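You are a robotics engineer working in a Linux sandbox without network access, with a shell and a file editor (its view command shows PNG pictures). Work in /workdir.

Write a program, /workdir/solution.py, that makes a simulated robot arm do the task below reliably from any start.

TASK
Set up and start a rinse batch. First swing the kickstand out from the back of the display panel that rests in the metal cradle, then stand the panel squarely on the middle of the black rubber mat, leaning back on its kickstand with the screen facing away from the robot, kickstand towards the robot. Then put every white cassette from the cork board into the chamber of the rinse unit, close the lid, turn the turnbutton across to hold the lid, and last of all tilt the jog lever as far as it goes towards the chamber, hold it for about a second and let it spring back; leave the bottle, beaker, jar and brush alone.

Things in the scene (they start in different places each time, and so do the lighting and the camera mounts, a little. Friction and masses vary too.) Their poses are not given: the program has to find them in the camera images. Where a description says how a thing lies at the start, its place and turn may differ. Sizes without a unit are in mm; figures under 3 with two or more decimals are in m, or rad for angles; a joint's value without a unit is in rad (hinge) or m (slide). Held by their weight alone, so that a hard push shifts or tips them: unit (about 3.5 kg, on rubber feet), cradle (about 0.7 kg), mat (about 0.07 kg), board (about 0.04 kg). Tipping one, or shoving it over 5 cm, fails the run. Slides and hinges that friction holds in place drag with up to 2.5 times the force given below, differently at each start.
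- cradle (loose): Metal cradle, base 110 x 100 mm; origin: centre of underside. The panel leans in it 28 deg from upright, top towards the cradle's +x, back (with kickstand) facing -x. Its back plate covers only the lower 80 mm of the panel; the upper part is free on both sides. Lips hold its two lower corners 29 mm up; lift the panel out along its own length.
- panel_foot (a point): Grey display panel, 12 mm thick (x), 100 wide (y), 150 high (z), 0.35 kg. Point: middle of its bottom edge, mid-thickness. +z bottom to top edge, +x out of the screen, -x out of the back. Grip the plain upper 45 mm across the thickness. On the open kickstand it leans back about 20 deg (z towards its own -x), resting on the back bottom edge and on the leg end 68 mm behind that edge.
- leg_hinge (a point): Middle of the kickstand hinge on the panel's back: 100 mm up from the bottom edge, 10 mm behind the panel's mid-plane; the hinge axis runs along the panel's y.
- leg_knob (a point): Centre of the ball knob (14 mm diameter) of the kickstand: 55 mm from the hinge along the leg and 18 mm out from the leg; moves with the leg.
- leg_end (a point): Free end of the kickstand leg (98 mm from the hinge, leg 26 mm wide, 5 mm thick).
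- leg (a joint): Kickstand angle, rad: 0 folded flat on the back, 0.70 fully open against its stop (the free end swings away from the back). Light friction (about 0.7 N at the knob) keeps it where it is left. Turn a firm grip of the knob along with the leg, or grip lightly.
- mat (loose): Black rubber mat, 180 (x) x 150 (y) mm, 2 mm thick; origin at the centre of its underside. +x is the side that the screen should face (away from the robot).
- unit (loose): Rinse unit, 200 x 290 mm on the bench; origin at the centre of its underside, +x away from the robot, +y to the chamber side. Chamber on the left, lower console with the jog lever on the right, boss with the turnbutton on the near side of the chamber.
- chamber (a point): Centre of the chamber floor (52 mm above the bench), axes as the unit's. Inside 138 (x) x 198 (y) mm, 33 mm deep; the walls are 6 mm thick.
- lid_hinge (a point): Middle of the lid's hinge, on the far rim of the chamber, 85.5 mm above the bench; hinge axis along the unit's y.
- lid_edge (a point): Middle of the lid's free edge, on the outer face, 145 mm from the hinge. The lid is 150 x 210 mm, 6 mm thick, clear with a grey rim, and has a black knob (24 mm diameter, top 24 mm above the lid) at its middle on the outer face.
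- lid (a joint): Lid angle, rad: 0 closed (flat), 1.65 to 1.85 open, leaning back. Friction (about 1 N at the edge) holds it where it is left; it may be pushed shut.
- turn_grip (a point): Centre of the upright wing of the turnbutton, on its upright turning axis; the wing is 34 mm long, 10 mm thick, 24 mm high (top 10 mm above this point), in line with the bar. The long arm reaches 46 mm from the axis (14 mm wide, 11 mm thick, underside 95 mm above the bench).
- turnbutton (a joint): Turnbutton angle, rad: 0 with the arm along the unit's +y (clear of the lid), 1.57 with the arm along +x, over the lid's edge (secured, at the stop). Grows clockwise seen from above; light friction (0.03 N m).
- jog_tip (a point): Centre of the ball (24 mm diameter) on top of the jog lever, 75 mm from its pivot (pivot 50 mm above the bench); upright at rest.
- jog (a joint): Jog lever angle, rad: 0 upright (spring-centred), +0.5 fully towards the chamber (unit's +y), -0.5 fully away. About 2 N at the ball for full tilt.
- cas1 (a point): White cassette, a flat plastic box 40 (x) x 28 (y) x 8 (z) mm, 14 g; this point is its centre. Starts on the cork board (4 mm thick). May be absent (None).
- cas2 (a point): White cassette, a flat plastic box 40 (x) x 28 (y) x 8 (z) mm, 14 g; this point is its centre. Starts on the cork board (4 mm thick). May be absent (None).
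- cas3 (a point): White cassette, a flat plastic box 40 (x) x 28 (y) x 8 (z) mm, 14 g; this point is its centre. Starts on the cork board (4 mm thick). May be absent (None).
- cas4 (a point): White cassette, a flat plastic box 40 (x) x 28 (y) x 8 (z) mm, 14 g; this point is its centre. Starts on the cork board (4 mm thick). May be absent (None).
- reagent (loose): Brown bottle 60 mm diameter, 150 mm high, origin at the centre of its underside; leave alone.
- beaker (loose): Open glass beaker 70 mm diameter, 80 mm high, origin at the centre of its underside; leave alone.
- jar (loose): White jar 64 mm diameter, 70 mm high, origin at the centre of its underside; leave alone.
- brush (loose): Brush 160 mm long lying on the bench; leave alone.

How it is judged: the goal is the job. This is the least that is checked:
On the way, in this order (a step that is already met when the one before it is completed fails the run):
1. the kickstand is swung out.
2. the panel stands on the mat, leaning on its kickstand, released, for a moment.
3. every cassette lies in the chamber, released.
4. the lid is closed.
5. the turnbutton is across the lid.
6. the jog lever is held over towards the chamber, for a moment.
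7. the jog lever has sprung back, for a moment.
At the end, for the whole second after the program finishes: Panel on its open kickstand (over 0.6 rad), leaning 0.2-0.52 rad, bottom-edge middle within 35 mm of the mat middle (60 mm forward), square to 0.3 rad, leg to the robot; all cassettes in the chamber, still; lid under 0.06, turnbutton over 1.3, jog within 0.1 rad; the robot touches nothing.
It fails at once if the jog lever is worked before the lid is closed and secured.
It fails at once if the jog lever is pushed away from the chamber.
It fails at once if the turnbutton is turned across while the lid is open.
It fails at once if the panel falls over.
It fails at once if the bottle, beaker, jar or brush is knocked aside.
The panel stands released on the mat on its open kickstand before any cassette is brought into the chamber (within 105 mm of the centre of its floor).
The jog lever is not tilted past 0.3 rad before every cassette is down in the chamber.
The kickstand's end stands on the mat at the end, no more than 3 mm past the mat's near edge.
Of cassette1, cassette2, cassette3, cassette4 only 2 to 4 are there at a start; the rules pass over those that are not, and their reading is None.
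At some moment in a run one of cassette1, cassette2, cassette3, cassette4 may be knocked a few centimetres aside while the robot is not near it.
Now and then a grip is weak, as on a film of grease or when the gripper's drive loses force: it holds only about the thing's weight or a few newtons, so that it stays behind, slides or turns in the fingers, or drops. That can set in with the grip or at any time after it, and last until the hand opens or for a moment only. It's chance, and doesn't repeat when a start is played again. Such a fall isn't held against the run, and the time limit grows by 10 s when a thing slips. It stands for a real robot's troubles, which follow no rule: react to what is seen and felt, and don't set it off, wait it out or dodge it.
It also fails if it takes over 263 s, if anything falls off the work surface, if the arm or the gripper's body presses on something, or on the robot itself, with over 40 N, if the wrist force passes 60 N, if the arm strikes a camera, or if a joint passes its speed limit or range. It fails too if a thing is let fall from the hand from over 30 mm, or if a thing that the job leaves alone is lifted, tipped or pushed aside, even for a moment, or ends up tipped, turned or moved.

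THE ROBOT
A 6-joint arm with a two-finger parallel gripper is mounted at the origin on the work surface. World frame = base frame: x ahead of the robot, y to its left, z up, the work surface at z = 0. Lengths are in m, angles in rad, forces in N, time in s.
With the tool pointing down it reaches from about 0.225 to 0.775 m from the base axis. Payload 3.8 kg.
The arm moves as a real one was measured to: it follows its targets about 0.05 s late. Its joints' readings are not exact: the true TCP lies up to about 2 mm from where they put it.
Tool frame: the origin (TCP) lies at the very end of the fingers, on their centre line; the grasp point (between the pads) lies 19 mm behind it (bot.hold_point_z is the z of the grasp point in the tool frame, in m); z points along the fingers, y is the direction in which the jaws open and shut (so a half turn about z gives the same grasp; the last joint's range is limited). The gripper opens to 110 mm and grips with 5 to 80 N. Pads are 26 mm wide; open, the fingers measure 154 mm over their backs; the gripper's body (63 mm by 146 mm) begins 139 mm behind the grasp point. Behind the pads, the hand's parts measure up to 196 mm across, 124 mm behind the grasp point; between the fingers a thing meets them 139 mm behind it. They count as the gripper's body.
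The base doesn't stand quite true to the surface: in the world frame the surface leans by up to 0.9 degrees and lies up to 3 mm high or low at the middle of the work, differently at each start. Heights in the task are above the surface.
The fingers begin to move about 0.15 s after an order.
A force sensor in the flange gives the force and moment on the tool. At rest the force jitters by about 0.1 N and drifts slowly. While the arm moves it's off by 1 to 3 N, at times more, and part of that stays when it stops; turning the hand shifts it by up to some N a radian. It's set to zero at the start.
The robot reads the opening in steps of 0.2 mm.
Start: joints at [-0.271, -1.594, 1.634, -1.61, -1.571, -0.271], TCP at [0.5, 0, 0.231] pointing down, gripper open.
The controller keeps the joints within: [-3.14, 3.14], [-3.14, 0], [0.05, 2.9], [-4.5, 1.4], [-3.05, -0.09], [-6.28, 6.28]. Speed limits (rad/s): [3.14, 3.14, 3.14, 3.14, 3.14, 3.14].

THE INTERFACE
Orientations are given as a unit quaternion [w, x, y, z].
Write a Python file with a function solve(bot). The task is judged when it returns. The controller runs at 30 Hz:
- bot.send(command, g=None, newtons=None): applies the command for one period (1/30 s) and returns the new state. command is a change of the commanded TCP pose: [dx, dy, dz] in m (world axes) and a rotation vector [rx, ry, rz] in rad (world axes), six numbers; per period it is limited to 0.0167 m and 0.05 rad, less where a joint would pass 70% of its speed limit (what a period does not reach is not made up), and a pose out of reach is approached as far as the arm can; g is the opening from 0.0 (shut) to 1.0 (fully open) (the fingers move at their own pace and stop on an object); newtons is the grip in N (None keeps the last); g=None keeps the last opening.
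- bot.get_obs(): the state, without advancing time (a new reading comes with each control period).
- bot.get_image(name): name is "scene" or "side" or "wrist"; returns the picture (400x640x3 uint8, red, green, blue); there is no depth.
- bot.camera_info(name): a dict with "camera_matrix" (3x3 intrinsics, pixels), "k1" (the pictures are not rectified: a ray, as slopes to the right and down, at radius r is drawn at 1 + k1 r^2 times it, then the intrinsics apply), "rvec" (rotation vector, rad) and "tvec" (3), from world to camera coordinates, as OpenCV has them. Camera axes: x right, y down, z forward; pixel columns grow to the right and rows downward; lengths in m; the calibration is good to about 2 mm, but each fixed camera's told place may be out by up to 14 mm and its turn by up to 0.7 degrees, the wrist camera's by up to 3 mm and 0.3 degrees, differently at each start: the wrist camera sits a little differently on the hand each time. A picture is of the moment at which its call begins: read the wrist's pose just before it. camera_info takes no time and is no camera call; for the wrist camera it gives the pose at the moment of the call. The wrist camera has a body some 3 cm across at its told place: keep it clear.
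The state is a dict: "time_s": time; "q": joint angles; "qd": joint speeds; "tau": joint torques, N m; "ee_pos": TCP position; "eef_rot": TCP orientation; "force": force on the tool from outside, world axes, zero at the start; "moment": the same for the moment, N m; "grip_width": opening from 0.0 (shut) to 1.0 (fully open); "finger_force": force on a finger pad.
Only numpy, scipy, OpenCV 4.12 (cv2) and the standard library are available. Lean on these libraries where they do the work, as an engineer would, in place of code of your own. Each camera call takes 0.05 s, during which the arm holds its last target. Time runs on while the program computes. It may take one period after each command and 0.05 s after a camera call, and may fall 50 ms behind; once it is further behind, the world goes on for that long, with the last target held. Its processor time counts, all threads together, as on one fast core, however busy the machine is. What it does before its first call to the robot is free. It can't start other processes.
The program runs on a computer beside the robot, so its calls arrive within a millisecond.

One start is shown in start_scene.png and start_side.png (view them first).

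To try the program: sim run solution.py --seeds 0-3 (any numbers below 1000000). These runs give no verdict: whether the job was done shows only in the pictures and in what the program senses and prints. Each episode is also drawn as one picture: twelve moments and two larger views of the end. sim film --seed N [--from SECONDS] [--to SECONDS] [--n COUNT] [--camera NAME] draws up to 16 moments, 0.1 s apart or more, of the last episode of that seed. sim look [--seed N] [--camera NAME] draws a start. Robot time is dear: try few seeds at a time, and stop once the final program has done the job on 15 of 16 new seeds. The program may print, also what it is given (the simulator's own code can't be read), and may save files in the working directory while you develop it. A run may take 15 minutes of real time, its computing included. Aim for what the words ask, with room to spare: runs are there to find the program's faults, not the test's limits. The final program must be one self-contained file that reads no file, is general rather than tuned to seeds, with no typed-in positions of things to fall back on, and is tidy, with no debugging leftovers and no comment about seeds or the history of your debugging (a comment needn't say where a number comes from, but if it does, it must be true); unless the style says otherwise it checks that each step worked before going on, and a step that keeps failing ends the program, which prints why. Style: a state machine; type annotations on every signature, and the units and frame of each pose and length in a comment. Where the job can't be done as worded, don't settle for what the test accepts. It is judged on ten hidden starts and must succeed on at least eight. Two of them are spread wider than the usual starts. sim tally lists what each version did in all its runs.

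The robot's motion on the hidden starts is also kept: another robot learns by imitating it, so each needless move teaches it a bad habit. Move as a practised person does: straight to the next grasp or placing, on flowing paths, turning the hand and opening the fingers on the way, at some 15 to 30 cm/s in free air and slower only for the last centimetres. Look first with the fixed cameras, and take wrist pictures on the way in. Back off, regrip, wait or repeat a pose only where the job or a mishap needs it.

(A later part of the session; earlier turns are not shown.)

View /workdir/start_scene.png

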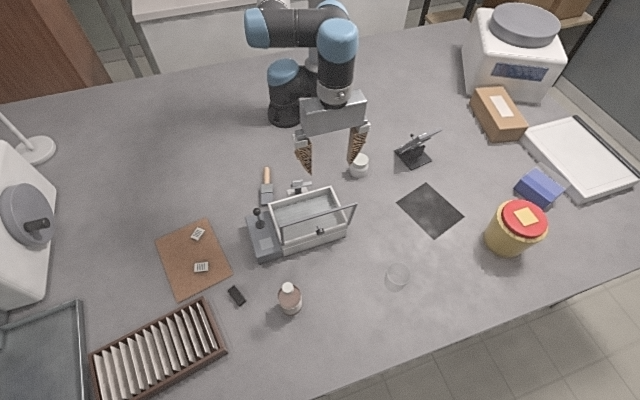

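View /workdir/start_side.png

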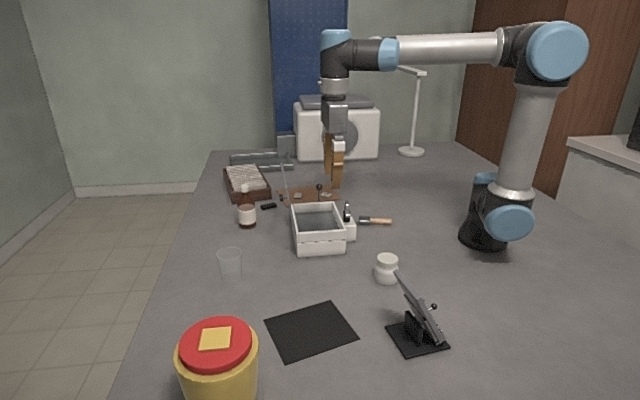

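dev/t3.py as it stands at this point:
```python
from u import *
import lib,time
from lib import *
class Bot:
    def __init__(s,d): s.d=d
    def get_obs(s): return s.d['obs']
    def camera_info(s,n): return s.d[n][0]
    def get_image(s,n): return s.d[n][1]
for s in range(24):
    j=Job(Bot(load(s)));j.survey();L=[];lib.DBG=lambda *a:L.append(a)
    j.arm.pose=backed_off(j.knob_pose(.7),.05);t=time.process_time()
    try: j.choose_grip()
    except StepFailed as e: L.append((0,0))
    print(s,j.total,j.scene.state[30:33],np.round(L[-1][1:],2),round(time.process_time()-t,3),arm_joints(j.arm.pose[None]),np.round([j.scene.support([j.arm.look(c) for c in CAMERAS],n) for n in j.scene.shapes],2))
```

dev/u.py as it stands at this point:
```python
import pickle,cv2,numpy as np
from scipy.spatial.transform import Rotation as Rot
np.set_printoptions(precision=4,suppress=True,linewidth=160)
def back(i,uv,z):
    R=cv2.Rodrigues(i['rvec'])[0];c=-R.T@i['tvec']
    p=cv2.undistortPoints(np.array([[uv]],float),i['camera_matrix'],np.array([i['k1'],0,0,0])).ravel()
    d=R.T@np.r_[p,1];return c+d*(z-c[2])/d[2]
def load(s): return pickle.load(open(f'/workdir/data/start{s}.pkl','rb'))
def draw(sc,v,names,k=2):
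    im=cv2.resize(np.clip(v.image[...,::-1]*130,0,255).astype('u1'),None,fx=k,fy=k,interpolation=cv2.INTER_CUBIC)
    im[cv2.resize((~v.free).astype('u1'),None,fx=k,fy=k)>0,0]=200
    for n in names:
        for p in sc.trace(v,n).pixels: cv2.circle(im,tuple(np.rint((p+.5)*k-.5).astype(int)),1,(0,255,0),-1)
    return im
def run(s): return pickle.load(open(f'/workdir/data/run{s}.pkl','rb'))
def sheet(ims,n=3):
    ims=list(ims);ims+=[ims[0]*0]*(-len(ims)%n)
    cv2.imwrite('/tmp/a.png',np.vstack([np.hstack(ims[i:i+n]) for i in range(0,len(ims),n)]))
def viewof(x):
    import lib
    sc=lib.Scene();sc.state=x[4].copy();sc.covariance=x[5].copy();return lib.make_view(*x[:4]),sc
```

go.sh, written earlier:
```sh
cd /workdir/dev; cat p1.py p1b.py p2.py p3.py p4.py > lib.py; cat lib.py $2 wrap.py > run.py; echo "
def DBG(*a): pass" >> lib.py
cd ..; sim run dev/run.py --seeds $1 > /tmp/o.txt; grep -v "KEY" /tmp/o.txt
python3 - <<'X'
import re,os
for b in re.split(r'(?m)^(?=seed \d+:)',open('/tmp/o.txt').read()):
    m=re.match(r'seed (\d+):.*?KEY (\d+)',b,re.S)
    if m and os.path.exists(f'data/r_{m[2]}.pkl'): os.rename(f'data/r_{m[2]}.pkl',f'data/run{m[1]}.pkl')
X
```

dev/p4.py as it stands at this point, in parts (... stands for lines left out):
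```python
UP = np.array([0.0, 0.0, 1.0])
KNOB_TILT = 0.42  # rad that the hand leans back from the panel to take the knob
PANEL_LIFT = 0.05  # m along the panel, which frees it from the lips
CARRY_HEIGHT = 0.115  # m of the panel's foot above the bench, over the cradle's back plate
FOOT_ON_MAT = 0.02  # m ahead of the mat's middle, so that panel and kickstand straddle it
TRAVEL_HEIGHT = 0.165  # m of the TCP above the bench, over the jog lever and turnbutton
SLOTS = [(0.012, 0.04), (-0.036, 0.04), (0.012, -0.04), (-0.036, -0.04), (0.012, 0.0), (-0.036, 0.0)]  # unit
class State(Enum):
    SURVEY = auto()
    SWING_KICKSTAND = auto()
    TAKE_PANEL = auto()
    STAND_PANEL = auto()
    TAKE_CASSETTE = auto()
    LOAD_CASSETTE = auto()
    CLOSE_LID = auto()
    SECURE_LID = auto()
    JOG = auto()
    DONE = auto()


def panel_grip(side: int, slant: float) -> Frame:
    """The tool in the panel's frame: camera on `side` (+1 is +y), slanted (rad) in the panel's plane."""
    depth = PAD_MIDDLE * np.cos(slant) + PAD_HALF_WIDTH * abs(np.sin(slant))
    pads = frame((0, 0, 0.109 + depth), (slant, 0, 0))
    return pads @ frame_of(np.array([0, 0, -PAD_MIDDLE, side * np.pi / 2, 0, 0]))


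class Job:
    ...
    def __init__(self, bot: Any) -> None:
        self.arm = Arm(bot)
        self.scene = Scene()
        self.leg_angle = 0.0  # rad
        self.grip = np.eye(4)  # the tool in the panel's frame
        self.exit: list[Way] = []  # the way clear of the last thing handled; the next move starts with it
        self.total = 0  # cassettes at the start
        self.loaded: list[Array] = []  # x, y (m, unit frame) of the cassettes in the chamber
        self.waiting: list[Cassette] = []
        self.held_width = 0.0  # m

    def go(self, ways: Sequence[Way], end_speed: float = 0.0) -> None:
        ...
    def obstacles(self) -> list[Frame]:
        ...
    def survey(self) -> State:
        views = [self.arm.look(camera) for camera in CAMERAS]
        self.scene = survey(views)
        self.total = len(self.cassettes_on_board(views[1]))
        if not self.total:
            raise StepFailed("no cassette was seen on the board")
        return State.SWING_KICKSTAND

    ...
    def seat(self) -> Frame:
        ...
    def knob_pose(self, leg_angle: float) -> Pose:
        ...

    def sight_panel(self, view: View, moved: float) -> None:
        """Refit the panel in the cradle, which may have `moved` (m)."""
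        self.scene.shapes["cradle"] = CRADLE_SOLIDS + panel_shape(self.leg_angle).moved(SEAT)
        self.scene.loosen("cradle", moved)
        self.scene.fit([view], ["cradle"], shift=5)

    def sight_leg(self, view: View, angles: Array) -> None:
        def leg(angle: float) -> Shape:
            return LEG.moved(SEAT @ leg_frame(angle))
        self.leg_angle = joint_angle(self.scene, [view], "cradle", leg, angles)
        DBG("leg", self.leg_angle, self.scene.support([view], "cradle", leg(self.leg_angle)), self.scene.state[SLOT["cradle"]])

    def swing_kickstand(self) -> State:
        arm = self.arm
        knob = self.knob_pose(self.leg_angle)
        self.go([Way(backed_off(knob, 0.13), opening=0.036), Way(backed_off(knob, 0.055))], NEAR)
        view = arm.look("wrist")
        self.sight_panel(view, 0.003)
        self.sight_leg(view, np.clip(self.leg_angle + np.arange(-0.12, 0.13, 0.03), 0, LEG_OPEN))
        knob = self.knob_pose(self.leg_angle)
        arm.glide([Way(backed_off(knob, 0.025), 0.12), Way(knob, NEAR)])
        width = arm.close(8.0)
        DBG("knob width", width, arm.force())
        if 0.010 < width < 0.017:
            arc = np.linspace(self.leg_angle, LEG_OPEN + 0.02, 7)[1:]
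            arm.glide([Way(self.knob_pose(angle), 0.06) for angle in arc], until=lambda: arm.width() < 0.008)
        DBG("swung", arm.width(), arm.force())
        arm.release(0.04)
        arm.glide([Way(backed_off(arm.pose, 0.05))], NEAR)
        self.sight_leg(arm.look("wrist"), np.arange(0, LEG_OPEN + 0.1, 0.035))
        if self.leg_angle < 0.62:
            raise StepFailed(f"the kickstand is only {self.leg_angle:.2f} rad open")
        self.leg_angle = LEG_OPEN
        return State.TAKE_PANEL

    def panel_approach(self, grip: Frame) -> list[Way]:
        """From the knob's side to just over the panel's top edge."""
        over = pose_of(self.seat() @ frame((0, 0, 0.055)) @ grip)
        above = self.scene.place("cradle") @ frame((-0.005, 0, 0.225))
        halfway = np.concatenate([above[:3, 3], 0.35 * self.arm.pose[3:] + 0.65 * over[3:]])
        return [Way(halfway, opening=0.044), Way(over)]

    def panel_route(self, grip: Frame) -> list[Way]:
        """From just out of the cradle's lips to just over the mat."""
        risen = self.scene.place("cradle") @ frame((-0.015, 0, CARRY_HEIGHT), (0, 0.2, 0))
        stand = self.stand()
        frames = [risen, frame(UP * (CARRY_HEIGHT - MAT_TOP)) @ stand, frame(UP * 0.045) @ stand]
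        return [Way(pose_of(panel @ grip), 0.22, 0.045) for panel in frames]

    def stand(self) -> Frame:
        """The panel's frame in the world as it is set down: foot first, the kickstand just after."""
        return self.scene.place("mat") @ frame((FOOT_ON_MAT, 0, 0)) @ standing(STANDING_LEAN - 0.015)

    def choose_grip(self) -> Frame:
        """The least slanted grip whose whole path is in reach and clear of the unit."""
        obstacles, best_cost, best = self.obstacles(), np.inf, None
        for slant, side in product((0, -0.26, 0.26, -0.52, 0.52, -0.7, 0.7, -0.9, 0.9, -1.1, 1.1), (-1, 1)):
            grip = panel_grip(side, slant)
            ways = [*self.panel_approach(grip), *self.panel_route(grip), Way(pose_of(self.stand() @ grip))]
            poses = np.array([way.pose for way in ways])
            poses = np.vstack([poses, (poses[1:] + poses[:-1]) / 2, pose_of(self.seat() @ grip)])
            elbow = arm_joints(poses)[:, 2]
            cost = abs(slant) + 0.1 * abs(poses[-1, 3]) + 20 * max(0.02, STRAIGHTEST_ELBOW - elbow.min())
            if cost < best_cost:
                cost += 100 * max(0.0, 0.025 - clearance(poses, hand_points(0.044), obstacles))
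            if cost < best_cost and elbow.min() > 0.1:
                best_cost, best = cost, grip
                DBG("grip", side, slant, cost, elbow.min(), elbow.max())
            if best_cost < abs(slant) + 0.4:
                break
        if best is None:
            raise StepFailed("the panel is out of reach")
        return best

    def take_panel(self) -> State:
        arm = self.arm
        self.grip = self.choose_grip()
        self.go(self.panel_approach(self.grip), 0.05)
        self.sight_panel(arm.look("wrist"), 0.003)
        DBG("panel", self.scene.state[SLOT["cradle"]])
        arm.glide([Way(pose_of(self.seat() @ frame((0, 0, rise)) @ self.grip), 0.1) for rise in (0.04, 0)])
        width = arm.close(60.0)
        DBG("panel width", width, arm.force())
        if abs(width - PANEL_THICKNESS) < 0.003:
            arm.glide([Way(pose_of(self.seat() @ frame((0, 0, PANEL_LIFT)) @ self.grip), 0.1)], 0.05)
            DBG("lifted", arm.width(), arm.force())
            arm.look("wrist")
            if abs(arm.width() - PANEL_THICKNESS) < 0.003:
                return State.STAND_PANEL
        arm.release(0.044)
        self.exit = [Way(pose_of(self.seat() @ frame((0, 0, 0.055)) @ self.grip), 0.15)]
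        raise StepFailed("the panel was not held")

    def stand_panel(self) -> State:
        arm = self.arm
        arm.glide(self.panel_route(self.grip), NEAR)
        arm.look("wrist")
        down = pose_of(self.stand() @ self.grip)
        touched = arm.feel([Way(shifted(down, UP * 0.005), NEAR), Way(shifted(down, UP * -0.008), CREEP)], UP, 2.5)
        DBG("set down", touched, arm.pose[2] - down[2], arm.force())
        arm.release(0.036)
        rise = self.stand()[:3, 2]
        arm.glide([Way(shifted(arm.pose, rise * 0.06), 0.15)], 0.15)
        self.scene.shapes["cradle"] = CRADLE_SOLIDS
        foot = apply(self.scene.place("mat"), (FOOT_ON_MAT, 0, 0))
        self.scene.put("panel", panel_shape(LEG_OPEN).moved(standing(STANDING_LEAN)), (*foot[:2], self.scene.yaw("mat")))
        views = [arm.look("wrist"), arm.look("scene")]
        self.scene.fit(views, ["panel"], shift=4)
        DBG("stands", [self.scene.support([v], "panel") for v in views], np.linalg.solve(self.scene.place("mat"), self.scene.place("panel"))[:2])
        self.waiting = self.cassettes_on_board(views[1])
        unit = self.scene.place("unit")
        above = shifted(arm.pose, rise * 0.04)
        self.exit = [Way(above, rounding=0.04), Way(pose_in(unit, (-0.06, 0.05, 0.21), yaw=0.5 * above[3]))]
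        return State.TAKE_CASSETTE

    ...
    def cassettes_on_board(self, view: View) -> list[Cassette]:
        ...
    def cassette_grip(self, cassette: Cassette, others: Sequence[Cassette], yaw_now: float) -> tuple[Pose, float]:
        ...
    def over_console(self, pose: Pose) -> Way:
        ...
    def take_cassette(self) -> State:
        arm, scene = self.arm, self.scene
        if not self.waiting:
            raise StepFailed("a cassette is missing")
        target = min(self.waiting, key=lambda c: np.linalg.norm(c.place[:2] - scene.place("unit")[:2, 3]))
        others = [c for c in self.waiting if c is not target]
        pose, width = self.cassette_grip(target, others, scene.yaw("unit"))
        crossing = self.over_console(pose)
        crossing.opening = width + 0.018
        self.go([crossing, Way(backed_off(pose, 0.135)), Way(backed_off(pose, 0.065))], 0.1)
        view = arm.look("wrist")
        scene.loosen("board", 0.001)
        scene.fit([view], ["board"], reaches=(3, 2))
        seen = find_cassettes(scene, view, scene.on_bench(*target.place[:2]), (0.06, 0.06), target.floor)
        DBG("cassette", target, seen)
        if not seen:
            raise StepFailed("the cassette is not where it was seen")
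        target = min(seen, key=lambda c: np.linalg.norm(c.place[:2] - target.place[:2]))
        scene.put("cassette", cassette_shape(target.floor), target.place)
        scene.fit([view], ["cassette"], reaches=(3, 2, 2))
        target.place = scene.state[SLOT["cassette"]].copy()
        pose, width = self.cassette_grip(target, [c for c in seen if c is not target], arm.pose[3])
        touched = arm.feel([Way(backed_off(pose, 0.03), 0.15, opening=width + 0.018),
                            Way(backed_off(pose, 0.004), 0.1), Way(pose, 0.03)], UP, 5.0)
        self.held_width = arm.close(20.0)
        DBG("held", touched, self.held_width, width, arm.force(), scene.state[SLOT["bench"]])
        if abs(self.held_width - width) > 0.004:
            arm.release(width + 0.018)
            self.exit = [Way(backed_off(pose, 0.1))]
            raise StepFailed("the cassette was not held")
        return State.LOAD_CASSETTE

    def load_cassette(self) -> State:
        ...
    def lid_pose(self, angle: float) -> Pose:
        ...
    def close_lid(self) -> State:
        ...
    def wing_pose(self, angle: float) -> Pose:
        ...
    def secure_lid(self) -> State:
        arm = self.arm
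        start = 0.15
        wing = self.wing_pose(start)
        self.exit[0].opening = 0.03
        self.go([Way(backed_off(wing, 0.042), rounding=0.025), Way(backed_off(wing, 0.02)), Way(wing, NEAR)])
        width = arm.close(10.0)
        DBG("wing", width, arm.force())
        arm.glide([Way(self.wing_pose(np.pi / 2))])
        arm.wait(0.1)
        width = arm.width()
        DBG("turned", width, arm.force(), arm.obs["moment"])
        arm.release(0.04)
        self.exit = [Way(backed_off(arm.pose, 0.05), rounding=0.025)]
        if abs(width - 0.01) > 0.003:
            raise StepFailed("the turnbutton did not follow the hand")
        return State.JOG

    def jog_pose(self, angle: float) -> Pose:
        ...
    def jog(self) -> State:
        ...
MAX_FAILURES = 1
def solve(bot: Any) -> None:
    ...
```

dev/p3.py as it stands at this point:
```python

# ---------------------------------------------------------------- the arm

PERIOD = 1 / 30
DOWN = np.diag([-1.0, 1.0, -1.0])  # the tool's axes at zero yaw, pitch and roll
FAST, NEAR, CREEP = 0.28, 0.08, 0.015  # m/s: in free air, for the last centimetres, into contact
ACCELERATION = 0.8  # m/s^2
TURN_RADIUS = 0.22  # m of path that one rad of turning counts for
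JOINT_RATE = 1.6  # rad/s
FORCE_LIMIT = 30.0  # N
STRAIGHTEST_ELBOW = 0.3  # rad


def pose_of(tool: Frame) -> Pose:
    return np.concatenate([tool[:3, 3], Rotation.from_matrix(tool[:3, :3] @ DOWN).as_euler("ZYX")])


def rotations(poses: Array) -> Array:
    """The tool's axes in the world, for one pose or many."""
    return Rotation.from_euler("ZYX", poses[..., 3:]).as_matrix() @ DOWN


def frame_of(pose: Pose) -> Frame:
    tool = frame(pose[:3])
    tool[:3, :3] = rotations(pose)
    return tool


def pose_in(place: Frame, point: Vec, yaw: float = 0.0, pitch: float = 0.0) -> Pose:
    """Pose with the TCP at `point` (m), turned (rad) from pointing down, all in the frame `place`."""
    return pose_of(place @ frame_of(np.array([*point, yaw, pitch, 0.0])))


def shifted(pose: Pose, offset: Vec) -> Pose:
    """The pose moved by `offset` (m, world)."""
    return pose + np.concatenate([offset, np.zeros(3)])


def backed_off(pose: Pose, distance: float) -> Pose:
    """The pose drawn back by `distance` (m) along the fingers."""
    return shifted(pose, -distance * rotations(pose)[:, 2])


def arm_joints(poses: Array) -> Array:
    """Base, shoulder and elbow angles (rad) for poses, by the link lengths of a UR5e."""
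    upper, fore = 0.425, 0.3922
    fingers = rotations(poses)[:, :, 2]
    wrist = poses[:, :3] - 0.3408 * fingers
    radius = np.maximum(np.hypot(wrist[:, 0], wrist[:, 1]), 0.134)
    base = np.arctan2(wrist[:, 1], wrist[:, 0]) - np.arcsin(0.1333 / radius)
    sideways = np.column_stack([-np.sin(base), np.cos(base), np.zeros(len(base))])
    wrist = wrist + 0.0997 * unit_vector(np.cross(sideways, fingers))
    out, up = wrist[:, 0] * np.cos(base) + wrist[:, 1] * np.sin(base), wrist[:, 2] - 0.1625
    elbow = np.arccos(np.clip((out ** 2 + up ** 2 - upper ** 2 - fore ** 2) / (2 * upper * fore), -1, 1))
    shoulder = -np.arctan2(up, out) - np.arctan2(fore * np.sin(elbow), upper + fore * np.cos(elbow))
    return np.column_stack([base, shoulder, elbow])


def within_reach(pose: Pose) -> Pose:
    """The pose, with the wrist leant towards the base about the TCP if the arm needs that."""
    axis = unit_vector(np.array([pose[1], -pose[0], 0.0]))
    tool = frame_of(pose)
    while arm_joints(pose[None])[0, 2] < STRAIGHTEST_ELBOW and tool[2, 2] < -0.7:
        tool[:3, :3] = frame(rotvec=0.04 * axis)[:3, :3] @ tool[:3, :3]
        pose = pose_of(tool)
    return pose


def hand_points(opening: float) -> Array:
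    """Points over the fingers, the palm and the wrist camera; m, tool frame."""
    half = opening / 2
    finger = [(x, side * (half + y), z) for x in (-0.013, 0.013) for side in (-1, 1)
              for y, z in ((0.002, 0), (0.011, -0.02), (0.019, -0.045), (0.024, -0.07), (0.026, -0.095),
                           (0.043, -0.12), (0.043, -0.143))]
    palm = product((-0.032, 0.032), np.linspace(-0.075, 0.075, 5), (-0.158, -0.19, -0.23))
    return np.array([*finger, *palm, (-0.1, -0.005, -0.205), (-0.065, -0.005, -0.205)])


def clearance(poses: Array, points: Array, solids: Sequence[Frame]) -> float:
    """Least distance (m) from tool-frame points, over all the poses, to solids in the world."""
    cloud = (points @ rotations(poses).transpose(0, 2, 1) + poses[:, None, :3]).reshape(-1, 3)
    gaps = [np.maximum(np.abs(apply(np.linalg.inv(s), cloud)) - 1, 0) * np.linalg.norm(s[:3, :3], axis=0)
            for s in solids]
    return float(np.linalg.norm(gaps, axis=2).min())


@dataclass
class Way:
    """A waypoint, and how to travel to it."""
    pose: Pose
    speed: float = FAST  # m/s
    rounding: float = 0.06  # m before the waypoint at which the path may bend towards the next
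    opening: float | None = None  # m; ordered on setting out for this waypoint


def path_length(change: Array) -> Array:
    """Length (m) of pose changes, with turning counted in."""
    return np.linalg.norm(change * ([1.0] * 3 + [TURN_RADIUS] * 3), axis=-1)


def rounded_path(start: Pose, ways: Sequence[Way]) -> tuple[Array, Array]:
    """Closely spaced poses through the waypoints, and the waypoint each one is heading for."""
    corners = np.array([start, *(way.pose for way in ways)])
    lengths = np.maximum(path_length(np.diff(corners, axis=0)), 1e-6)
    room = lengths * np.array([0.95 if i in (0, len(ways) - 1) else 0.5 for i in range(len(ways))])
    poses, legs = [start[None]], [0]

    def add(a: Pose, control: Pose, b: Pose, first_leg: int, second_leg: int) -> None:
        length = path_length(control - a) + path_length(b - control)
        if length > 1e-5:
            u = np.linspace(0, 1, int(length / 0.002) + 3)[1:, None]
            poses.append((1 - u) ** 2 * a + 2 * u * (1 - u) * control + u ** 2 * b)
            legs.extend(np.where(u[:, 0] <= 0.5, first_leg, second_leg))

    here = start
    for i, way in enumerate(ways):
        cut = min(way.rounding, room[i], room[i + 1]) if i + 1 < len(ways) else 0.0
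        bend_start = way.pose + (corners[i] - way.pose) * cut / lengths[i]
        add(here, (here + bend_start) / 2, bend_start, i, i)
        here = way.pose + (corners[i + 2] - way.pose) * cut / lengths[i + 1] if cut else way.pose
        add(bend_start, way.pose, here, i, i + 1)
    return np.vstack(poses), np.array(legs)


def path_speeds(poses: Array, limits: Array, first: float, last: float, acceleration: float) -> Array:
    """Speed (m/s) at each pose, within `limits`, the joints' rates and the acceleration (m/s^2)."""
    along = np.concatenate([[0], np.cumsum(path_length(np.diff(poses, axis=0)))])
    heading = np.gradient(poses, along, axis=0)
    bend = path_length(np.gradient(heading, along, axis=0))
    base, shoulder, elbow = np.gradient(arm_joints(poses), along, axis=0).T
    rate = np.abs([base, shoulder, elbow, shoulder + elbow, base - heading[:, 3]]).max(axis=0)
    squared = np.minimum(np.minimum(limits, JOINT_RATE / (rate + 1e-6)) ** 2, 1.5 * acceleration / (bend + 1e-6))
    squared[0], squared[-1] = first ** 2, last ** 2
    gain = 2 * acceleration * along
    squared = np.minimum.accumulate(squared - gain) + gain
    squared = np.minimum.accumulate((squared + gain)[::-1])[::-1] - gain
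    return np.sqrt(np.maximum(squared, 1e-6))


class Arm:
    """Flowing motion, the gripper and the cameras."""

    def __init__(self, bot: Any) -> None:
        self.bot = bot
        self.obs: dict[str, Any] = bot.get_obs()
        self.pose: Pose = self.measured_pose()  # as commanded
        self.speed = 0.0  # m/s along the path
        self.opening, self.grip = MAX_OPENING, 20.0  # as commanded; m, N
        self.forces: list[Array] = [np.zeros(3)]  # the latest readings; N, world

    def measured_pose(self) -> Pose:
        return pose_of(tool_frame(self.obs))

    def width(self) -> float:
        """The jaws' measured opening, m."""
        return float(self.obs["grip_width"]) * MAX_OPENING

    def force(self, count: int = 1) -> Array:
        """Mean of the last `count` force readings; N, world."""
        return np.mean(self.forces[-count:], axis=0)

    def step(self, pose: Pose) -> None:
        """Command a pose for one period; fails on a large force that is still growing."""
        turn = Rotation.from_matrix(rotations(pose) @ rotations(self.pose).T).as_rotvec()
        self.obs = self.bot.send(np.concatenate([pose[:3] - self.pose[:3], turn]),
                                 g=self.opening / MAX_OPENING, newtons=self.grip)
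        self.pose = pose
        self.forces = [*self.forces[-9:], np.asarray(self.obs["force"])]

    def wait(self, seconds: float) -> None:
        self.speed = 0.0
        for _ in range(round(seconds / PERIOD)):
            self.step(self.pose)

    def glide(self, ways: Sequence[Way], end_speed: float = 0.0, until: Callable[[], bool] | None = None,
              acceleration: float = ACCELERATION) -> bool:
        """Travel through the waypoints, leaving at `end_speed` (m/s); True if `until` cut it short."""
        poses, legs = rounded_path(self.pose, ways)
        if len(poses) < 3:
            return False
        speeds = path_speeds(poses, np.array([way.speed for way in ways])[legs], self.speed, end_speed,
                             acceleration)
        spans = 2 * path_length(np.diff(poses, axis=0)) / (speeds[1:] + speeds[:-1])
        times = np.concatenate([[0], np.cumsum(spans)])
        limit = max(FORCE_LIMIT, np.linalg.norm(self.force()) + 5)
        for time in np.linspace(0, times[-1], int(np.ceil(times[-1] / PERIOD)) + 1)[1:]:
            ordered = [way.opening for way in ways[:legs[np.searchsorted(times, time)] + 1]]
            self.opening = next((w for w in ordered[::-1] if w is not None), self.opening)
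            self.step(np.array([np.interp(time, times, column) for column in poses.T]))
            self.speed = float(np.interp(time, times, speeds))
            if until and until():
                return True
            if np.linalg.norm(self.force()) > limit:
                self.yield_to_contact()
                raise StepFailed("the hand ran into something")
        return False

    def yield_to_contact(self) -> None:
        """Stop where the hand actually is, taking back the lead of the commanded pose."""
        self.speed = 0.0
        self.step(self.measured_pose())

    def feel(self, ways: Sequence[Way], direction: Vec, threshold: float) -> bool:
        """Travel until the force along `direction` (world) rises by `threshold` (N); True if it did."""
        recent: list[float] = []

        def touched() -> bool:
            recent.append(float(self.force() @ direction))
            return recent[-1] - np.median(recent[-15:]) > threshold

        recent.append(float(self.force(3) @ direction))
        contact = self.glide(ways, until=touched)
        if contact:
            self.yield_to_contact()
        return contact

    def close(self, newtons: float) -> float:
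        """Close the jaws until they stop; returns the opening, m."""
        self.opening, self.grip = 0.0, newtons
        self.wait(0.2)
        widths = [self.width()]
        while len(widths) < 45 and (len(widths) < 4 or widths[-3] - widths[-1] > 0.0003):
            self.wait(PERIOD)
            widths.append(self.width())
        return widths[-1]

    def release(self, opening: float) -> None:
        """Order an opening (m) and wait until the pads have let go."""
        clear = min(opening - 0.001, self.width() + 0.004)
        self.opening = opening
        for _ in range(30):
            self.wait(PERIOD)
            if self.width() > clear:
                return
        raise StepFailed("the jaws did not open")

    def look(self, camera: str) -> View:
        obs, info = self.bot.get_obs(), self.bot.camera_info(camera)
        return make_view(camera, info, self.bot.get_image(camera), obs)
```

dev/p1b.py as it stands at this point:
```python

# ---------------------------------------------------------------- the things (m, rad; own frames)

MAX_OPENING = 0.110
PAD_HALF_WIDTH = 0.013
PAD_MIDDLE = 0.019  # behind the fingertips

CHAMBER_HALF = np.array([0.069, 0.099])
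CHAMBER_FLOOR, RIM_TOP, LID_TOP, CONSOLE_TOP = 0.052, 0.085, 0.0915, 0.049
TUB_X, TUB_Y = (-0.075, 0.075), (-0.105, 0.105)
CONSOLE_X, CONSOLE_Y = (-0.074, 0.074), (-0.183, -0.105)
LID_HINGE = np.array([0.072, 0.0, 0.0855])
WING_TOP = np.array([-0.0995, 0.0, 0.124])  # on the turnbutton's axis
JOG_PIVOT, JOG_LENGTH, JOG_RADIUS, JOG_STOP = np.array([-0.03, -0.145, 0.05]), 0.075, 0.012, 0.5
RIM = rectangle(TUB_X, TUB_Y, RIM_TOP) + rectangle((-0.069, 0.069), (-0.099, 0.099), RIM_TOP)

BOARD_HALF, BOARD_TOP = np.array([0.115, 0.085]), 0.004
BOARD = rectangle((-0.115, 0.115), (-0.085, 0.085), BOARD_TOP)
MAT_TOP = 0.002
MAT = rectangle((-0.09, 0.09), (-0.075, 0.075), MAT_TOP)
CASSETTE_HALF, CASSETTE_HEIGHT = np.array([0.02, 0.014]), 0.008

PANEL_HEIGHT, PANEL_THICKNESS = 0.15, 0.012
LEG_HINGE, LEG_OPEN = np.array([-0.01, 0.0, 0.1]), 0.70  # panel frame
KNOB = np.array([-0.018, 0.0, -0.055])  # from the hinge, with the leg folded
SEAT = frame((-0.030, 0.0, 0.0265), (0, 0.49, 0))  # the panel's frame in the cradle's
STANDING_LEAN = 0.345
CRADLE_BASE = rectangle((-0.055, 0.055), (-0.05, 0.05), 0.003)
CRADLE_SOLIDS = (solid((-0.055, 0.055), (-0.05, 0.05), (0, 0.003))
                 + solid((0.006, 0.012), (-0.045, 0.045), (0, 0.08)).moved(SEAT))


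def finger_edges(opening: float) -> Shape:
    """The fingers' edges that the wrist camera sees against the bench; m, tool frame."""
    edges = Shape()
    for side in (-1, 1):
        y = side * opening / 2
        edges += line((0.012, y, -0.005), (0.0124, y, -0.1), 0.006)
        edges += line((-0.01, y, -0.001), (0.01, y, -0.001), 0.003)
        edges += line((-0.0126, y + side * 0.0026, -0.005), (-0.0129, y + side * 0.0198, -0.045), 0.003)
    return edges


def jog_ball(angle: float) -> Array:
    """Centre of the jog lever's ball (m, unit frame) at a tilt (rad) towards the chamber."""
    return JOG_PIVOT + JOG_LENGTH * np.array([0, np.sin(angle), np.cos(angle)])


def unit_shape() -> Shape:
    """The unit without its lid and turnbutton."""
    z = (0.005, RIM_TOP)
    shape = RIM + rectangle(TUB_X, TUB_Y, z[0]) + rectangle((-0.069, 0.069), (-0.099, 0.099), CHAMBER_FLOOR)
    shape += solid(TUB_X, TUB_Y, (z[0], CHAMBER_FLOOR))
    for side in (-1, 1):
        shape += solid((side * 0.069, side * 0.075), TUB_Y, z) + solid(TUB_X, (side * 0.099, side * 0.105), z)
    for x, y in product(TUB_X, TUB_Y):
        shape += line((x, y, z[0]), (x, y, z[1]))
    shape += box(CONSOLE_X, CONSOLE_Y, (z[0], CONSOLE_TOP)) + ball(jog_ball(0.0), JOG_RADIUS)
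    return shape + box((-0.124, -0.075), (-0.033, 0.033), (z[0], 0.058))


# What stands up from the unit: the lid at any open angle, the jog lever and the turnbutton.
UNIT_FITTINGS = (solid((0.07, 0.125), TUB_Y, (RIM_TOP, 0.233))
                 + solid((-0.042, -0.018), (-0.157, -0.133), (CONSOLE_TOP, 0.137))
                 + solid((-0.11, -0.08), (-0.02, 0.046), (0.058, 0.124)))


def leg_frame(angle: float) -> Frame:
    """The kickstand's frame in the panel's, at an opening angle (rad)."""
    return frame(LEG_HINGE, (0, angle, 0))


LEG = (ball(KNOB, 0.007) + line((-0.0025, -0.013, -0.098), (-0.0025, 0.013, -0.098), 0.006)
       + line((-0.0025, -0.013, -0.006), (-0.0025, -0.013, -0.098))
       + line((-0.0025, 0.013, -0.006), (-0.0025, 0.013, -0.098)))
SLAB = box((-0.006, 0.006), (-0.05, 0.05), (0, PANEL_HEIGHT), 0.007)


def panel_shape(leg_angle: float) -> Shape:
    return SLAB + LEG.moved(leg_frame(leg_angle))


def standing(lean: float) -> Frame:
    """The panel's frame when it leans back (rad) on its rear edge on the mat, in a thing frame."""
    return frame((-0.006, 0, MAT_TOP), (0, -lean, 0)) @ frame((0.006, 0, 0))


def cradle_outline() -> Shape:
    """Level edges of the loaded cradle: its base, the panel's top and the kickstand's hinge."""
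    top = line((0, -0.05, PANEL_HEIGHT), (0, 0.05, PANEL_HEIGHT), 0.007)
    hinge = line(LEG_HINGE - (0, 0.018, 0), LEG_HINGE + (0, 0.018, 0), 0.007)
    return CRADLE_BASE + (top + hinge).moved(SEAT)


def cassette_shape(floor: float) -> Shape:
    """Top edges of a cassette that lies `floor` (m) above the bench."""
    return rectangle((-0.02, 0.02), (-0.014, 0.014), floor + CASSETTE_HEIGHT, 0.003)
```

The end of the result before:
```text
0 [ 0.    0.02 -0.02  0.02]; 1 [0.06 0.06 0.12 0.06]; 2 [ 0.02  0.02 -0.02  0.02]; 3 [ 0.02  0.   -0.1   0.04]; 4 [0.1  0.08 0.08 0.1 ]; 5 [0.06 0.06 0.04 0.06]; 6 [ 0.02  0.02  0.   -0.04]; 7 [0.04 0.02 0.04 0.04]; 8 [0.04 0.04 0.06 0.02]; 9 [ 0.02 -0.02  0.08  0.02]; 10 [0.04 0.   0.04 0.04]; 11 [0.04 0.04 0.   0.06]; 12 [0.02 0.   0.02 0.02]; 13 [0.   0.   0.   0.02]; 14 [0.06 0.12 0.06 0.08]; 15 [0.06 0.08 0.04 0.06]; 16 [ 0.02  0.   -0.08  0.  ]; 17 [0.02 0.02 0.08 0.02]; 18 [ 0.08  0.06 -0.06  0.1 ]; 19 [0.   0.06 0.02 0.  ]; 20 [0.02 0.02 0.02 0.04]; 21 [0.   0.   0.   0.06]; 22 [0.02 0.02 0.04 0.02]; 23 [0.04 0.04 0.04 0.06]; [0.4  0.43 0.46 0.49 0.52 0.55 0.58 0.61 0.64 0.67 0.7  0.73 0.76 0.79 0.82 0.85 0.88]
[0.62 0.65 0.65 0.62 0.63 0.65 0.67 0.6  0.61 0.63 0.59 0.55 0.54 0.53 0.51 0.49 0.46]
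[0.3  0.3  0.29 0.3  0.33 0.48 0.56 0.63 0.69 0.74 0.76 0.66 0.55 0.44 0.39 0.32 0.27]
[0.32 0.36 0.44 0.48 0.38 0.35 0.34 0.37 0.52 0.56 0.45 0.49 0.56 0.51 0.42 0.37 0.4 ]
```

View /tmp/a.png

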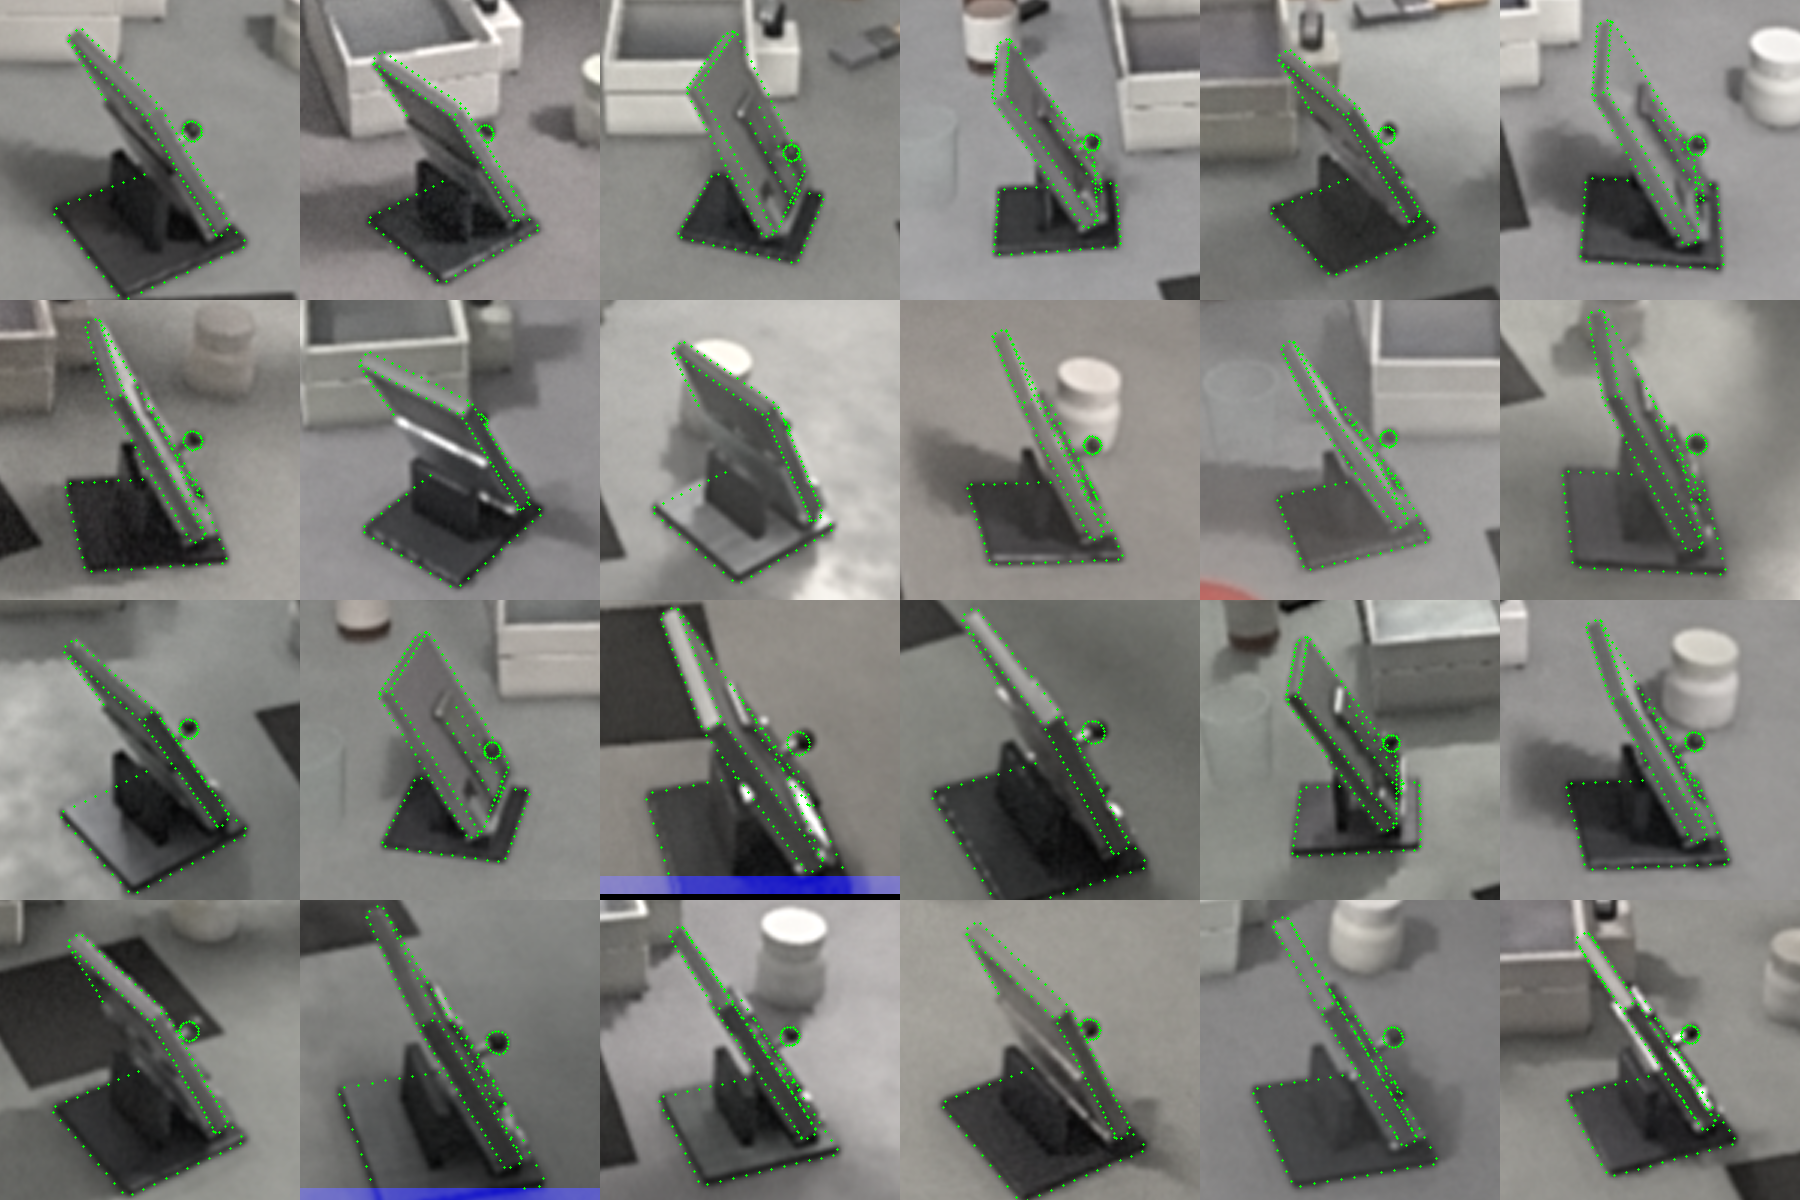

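```bash
cd /workdir/dev; python3 - <<'E'
s=open('p4.py').read()
a=s.index("def panel_grip");b=s.index("class Job")
s=s[:a]+'''@dataclass
class Grip:
    """A way of holding the panel."""
    tool: Frame  # in the panel's frame
    width: float  # m between the pads
    opening: float  # m, for coming and going
    cost: float  # how awkward it is


def panel_grips() -> list[Grip]:
    """Grips on the panel's upper part, plainest first.

    Across the thickness the hand has to lean away from the base with the panel. Slanting it
    sideways gains some reach; for a far cradle only a grip across the width is in reach.
    """
    grips = []
    for slant, side in product((0, -0.26, 0.26, -0.52, 0.52, -0.75, 0.75), (-1, 1)):
        depth = PAD_MIDDLE * np.cos(slant) + PAD_HALF_WIDTH * abs(np.sin(slant))
        tool = frame((0, 0, 0.109 + depth), (slant, 0, 0)) @ frame_of(np.array([0, 0, -PAD_MIDDLE, side * np.pi / 2, 0, 0]))
        grips.append(Grip(tool, PANEL_THICKNESS, 0.044, abs(slant)))
    for pitch in (0.15, 0.25, 0.35, 0.45, 0.55, 0.65):
        tool = frame((0, 0, 0.12), (0, -pitch, 0)) @ frame_of(np.array([0, 0, -PAD_MIDDLE, 0, 0, 0]))
        grips.append(Grip(tool, PANEL_WIDTH, MAX_OPENING, 0.7 + pitch))
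    return grips


'''+s[b:]
s=s.replace("self.grip = np.eye(4)  # the tool in the panel's frame","self.grip = panel_grips()[0]")
s=s.replace('''        self.total = len(self.cassettes_on_board(views[1]))
''','''        self.sight_leg(views, np.arange(0, 0.13, 0.02))
        self.total = len(self.cassettes_on_board(views[1]))
''')
s=s.replace("def sight_leg(self, view: View, angles","def sight_leg(self, views: Sequence[View], angles").replace('joint_angle(self.scene, [view], "cradle"','joint_angle(self.scene, views, "cradle"').replace('self.scene.support([view], "cradle", leg','self.scene.support(views, "cradle", leg')
s=s.replace('''        view = arm.look("wrist")
        self.sight_panel(view, 0.003)
        self.sight_leg(view, np.clip(self.leg_angle + np.arange(-0.12, 0.13, 0.03), 0, LEG_OPEN))
''','''        self.sight_panel(arm.look("wrist"), 0.003)
''').replace("0.010 < width < 0.017","0.007 < width < 0.018").replace("arm.width() < 0.008","arm.width() < 0.005").replace("LEG_OPEN + 0.02","LEG_OPEN + 0.03")
s=s.replace('self.sight_leg(arm.look("wrist"), np.arange(0, LEG_OPEN + 0.1, 0.035))','self.sight_leg([arm.look("scene"), arm.look("side")], np.arange(0, LEG_OPEN + 0.05, 0.04))')
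a=s.index("    def panel_approach");b=s.index("    def take_panel")
t=s[a:b].replace("grip: Frame","grip: Grip").replace("@ grip)","@ grip.tool)").replace("opening=0.044","opening=grip.opening").replace("def choose_grip(self) -> Frame","def choose_grip(self) -> Grip")
c=t.index("        obstacles, best_cost");d=t.index("        if best is None")
t=t[:c]+'''        obstacles, best_cost, best = self.obstacles(), np.inf, None
        for grip in panel_grips():
            if grip.cost > best_cost:
                break
            ways = [*self.panel_approach(grip), *self.panel_route(grip), Way(pose_of(self.stand() @ grip.tool))]
            poses = np.array([way.pose for way in ways])
            poses = np.vstack([poses, (poses[1:] + poses[:-1]) / 2, pose_of(self.seat() @ grip.tool)])
            elbow = arm_joints(poses)[:, 2]
            strain = max(0.0, STRAIGHTEST_ELBOW - elbow.min(), elbow.max() - TIGHTEST_ELBOW)
            cost = grip.cost + 0.1 * abs(poses[-1, 3]) + 10 * strain
            if strain < 0.2 and cost < best_cost:
                cost += 100 * max(0.0, 0.025 - clearance(poses, hand_points(grip.opening), obstacles))
                if cost < best_cost:
                    best_cost, best = cost, grip
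                    DBG("grip", grip.width, grip.cost, cost, poses[-1, 3], elbow.min(), elbow.max())
'''+t[d:]
s=s[:a]+t+s[b:].replace("@ self.grip)","@ self.grip.tool)").replace("- PANEL_THICKNESS) < 0.003","- self.grip.width) < 0.005").replace("arm.release(0.044)","arm.release(self.grip.opening)").replace("arm.release(0.036)","arm.release(self.grip.opening)")
s=s.replace("abs(width - 0.01) > 0.003","abs(width - 0.01) > 0.005")
open('p4.py','w').write(s)
E
sed -i 's/^STRAIGHTEST_ELBOW = 0.3  # rad/STRAIGHTEST_ELBOW, TIGHTEST_ELBOW = 0.3, 2.55  # rad/' p3.py
sed -i 's/^PANEL_HEIGHT, PANEL_THICKNESS = 0.15, 0.012/PANEL_HEIGHT, PANEL_WIDTH, PANEL_THICKNESS = 0.15, 0.1, 0.012/' p1b.py
cd ..; sh dev/go.sh 5; cd dev; python3 t3.py | cut -c1-90
```

```text
seed 5: ran (9.94 s, 0.49 s of it while the program computed)
  peaks (forces smoothed over 0.04 s; joint_speed as a share of its limit): {'wrist_N': 4.63, 'joint_speed': 0.5}
  printed:
    0.0 SURVEY
    0.6 leg 0.06 0.6506 [ 0.4759  0.2886 -0.2403]
    0.6 SWING_KICKSTAND
    3.4 knob width 0.0104 [-1.0212  0.2    -0.9439]
    4.1 swung 0.0104 [-0.3255  0.076  -2.0775]
    4.9 leg 0.68 0.6969 [ 0.4753  0.2898 -0.247 ]
    4.9 TAKE_PANEL
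    4.9 grip 0.012 0 0.1818 -1.8178 1.0268 1.7609
    4.9 grip 0.012 0 0.1324 1.3238 1.0396 1.7609
    6.6 panel [ 0.4751  0.2888 -0.233 ]
    7.6 panel width 0.01 [-0.4661 -2.4185  4.0915]
    8.2 lifted 0.0009 [ 1.4014 -2.8805  0.2283]
    TAKE_PANEL: the panel was not held
seed 5 drawn, picture: /workdir/pics/film_29_5.png
1 run
0 4 [0.5168 0.3557 0.3848] [ 0.01  0.26  0.39 -1.31  0.36  1.76] 0.022 [[ 0.3806 -1.685   
1 2 [0.5211 0.2483 0.4991] [ 0.01  0.    0.11 -1.07  0.65  1.76] 0.008 [[ 0.0458 -1.8353  
2 3 [ 0.5602  0.1712 -0.4345] [0.01 0.   0.11 1.14 0.88 2.35] 0.008 [[ 0.3034 -1.6391  2.0
3 2 [ 0.688   0.1299 -0.0043] [ 0.1   0.95  0.95 -0.    0.42  2.28] 0.035 [[-0.0031 -1.501
4 2 [0.5104 0.2074 0.3899] [ 0.01  0.    0.12 -1.18  0.8   1.89] 0.009 [[-0.0128 -1.9102  
5 4 [ 0.4759  0.2886 -0.2397] [0.01 0.   0.13 1.33 1.03 1.76] 0.008 [[ 0.5654 -1.6889  2.0
6 3 [ 0.4636  0.3025 -0.0307] [0.01 0.   0.15 1.54 0.93 1.72] 0.01 [[ 0.529  -1.7568  2.12
7 4 [0.559  0.2836 0.7002] [ 0.01  0.26  0.33 -0.75  0.51  2.14] 0.027 [[ 0.0343 -1.699   
8 4 [0.3946 0.3102 0.4451] [ 0.01  0.    0.11 -1.13  1.07  1.88] 0.008 [[ 0.3655 -2.0398  
9 2 [ 0.4032  0.273  -0.0443] [0.01 0.   0.15 1.53 1.22 1.76] 0.011 [[ 0.5677 -1.9175  2.2
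10 4 [0.6616 0.21   0.2358] [0.1  0.95 0.97 0.24 0.41 2.32] 0.04 [[ 0.0545 -1.5205  1.9402
11 2 [ 0.3758  0.3825 -0.2356] [0.01 0.   0.13 1.34 1.26 2.21] 0.009 [[ 0.9043 -1.6073  1.
12 3 [0.5568 0.3444 0.4619] [0.1  0.85 0.9  0.46 0.52 2.47] 0.035 [[ 0.304  -1.624   2.052
13 2 [ 0.6772  0.1669 -0.3111] [0.01 0.52 0.62 0.99 0.6  2.02] 0.024 [[ 0.1946 -1.4178  1.
14 4 [0.5321 0.4693 0.0909] [0.01 0.52 0.66 1.4  0.71 2.01] 0.028 [[ 0.7083 -1.3753  1.770
15 2 [0.4171 0.4731 0.2159] [ 0.01  0.    0.14 -1.35  0.54  2.13] 0.009 [[ 0.8198 -1.5717 
16 3 [ 0.6723  0.1436 -0.1297] [0.01 0.75 0.85 1.03 0.6  2.18] 0.035 [[ 0.0882 -1.4979  1.
17 3 [ 0.416   0.2971 -0.0948] [0.01 0.   0.15 1.48 1.18 1.76] 0.009 [[ 0.6213 -1.835   2.
18 4 [0.4702 0.3635 0.3804] [ 0.01  0.    0.12 -1.19  0.65  2.23] 0.008 [[ 0.4711 -1.7671 
19 3 [0.4572 0.4765 0.0558] [ 0.01  0.    0.15 -1.51  0.37  2.14] 0.008 [[ 0.8273 -1.4517 
20 2 [0.4666 0.321  0.1146] [ 0.01  0.    0.15 -1.46  0.86  1.73] 0.008 [[ 0.519  -1.7627 
21 2 [0.3985 0.4142 0.3068] [ 0.01  0.    0.13 -1.26  0.76  1.87] 0.008 [[ 0.7181 -1.7258 
22 4 [0.4246 0.3716 0.0501] [ 0.01  0.    0.15 -1.52  0.92  1.71] 0.008 [[ 0.7013 -1.7004 
23 3 [0.5101 0.2824 0.1892] [ 0.01  0.    0.14 -1.38  0.69  2.05] 0.007 [[ 0.3315 -1.7756
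```

```bash
cd /workdir/dev; cat > tr.py <<'E'
from u import *
import sys
L=run(sys.argv[1]);a,b=float(sys.argv[2]),float(sys.argv[3]);k=int(sys.argv[4]) if len(sys.argv)>4 else 1
for c,g,ob in [x for x in L['obs'] if a<=x[2]['time_s']<=b][::k]: print(round(ob['time_s'],2),ob['ee_pos'],np.round(ob['force'],1),np.round(ob['moment'],2),round(ob['grip_width']*110,1),round(ob['finger_force'],1))
E
python3 tr.py 5 7.1 8.3; cd ..; sim film --seed 5 --from 6.6 --to 8.4 --n 6 --camera side
```

```text
7.11 [0.503  0.2809 0.1369] [ 1.3 -3.1  0.5] [-0.51 -1.33 -0.07] 44.0 0.0
7.14 [0.5015 0.2813 0.134 ] [ 1.1 -3.6  0.4] [-0.54 -1.32 -0.07] 44.0 0.0
7.17 [0.5    0.2817 0.1311] [ 0.5 -3.2  1.1] [-0.53 -1.29 -0.06] 44.0 0.0
7.21 [0.4986 0.282  0.1285] [ 0.2 -3.   0.4] [-0.52 -1.29 -0.06] 44.0 0.0
7.24 [0.4973 0.2823 0.1263] [ 0.3 -3.1 -0.4] [-0.53 -1.28 -0.06] 44.0 0.0
7.28 [0.4966 0.2825 0.125 ] [ 0.6 -4.2  0.6] [-0.57 -1.28 -0.06] 44.0 0.0
7.31 [0.4962 0.2826 0.1242] [ 0.3 -3.4 -0.5] [-0.54 -1.26 -0.05] 44.0 0.0
7.34 [0.4961 0.2826 0.124 ] [ 0.5 -3.2  0.2] [-0.53 -1.27 -0.06] 44.0 0.0
7.38 [0.4961 0.2826 0.124 ] [ 1.2 -3.4  0.7] [-0.54 -1.29 -0.05] 44.0 0.0
7.41 [0.4962 0.2826 0.124 ] [ 1.  -3.5  0.5] [-0.53 -1.28 -0.05] 44.0 0.0
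7.44 [0.4963 0.2826 0.124 ] [ 0.8 -3.5  0.7] [-0.54 -1.27 -0.06] 42.4 0.0
7.47 [0.4963 0.2826 0.124 ] [ 0.9 -3.4  0.4] [-0.53 -1.27 -0.06] 35.0 0.0
7.51 [0.4963 0.2826 0.1241] [ 0.8 -3.2  0.6] [-0.53 -1.28 -0.05] 24.2 0.0
7.54 [0.4962 0.2827 0.124 ] [ 0.8 -3.1  0.5] [-0.53 -1.29 -0.05] 12.8 0.1
7.58 [0.496  0.2828 0.1242] [-2.  -2.3  5.7] [-0.22  0.73 -0.19] 10.0 59.8
7.61 [0.496  0.2828 0.1243] [-0.8 -2.6  4.1] [-0.32  0.16 -0.2 ] 10.0 59.8
7.64 [0.4959 0.2828 0.1243] [-0.5 -2.4  4.1] [-0.31  0.15 -0.2 ] 10.0 59.8
7.67 [0.4959 0.2827 0.1244] [-1.9 -2.6  1.5] [-0.33 -0.01 -0.21] 10.0 59.8
7.71 [0.4962 0.2826 0.1247] [-1.1 -3.5 -3.1] [-0.61 -1.27 -0.1 ] 9.8 59.9
7.74 [0.4968 0.2824 0.1253] [-1.  -2.8 -4.9] [-0.67 -1.61 -0.07] 9.8 46.7
7.78 [0.4974 0.2822 0.1267] [-0.4 -2.3 -3.9] [-0.58 -1.58 -0.07] 10.4 30.6
7.81 [0.4986 0.2819 0.1289] [-0.4 -2.3 -3.7] [-0.57 -1.46 -0.07] 10.6 27.6
7.84 [0.5    0.2816 0.1316] [-0.3 -3.4 -2.8] [-0.53 -1.3  -0.11] 10.6 26.9
7.88 [0.5016 0.2812 0.1345] [-0.4 -3.  -1.8] [-0.48 -1.16 -0.07] 10.4 26.7
7.91 [0.5031 0.2809 0.1373] [-0.4 -3.4 -1.5] [-0.5  -1.11 -0.06] 10.3 26.7
7.94 [0.5046 0.2805 0.1402] [ 0.1 -2.4 -2.2] [-0.48 -1.13 -0.07] 10.0 26.7
7.97 [0.5061 0.2801 0.1431] [ 0.1 -2.2 -2.1] [-0.48 -1.14 -0.07] 9.8 26.7
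8.01 [0.5076 0.2797 0.1459] [-0.1 -2.2 -1.8] [-0.5  -1.15 -0.08] 9.7 26.7
8.04 [0.5091 0.2794 0.1487] [-0.3 -2.  -1.8] [-0.48 -1.14 -0.07] 9.3 26.7
8.07 [0.5106 0.2789 0.1515] [-0.4 -2.3 -1.5] [-0.45 -1.13 -0.06] 9.0 26.7
8.11 [0.512  0.2786 0.1543] [-0.2 -2.2 -2.1] [-0.43 -1.15 -0.05] 8.2 26.6
8.14 [0.5135 0.2782 0.1572] [-0.  -2.7 -2.3] [-0.47 -1.18 -0.06] 7.0 26.6
8.18 [0.5151 0.2779 0.16  ] [ 2.3 -3.6  2.3] [-0.49 -1.33 -0.08] 4.1 1.3
8.21 [0.5167 0.2774 0.1629] [ 1.  -3.2  0.3] [-0.53 -1.27 -0.05] 2.1 0.0
8.24 [0.518  0.2771 0.1654] [ 1.4 -2.9  0.2] [-0.52 -1.28 -0.05] 0.9 0.0
picture: /workdir/pics/part_0_5.png
```

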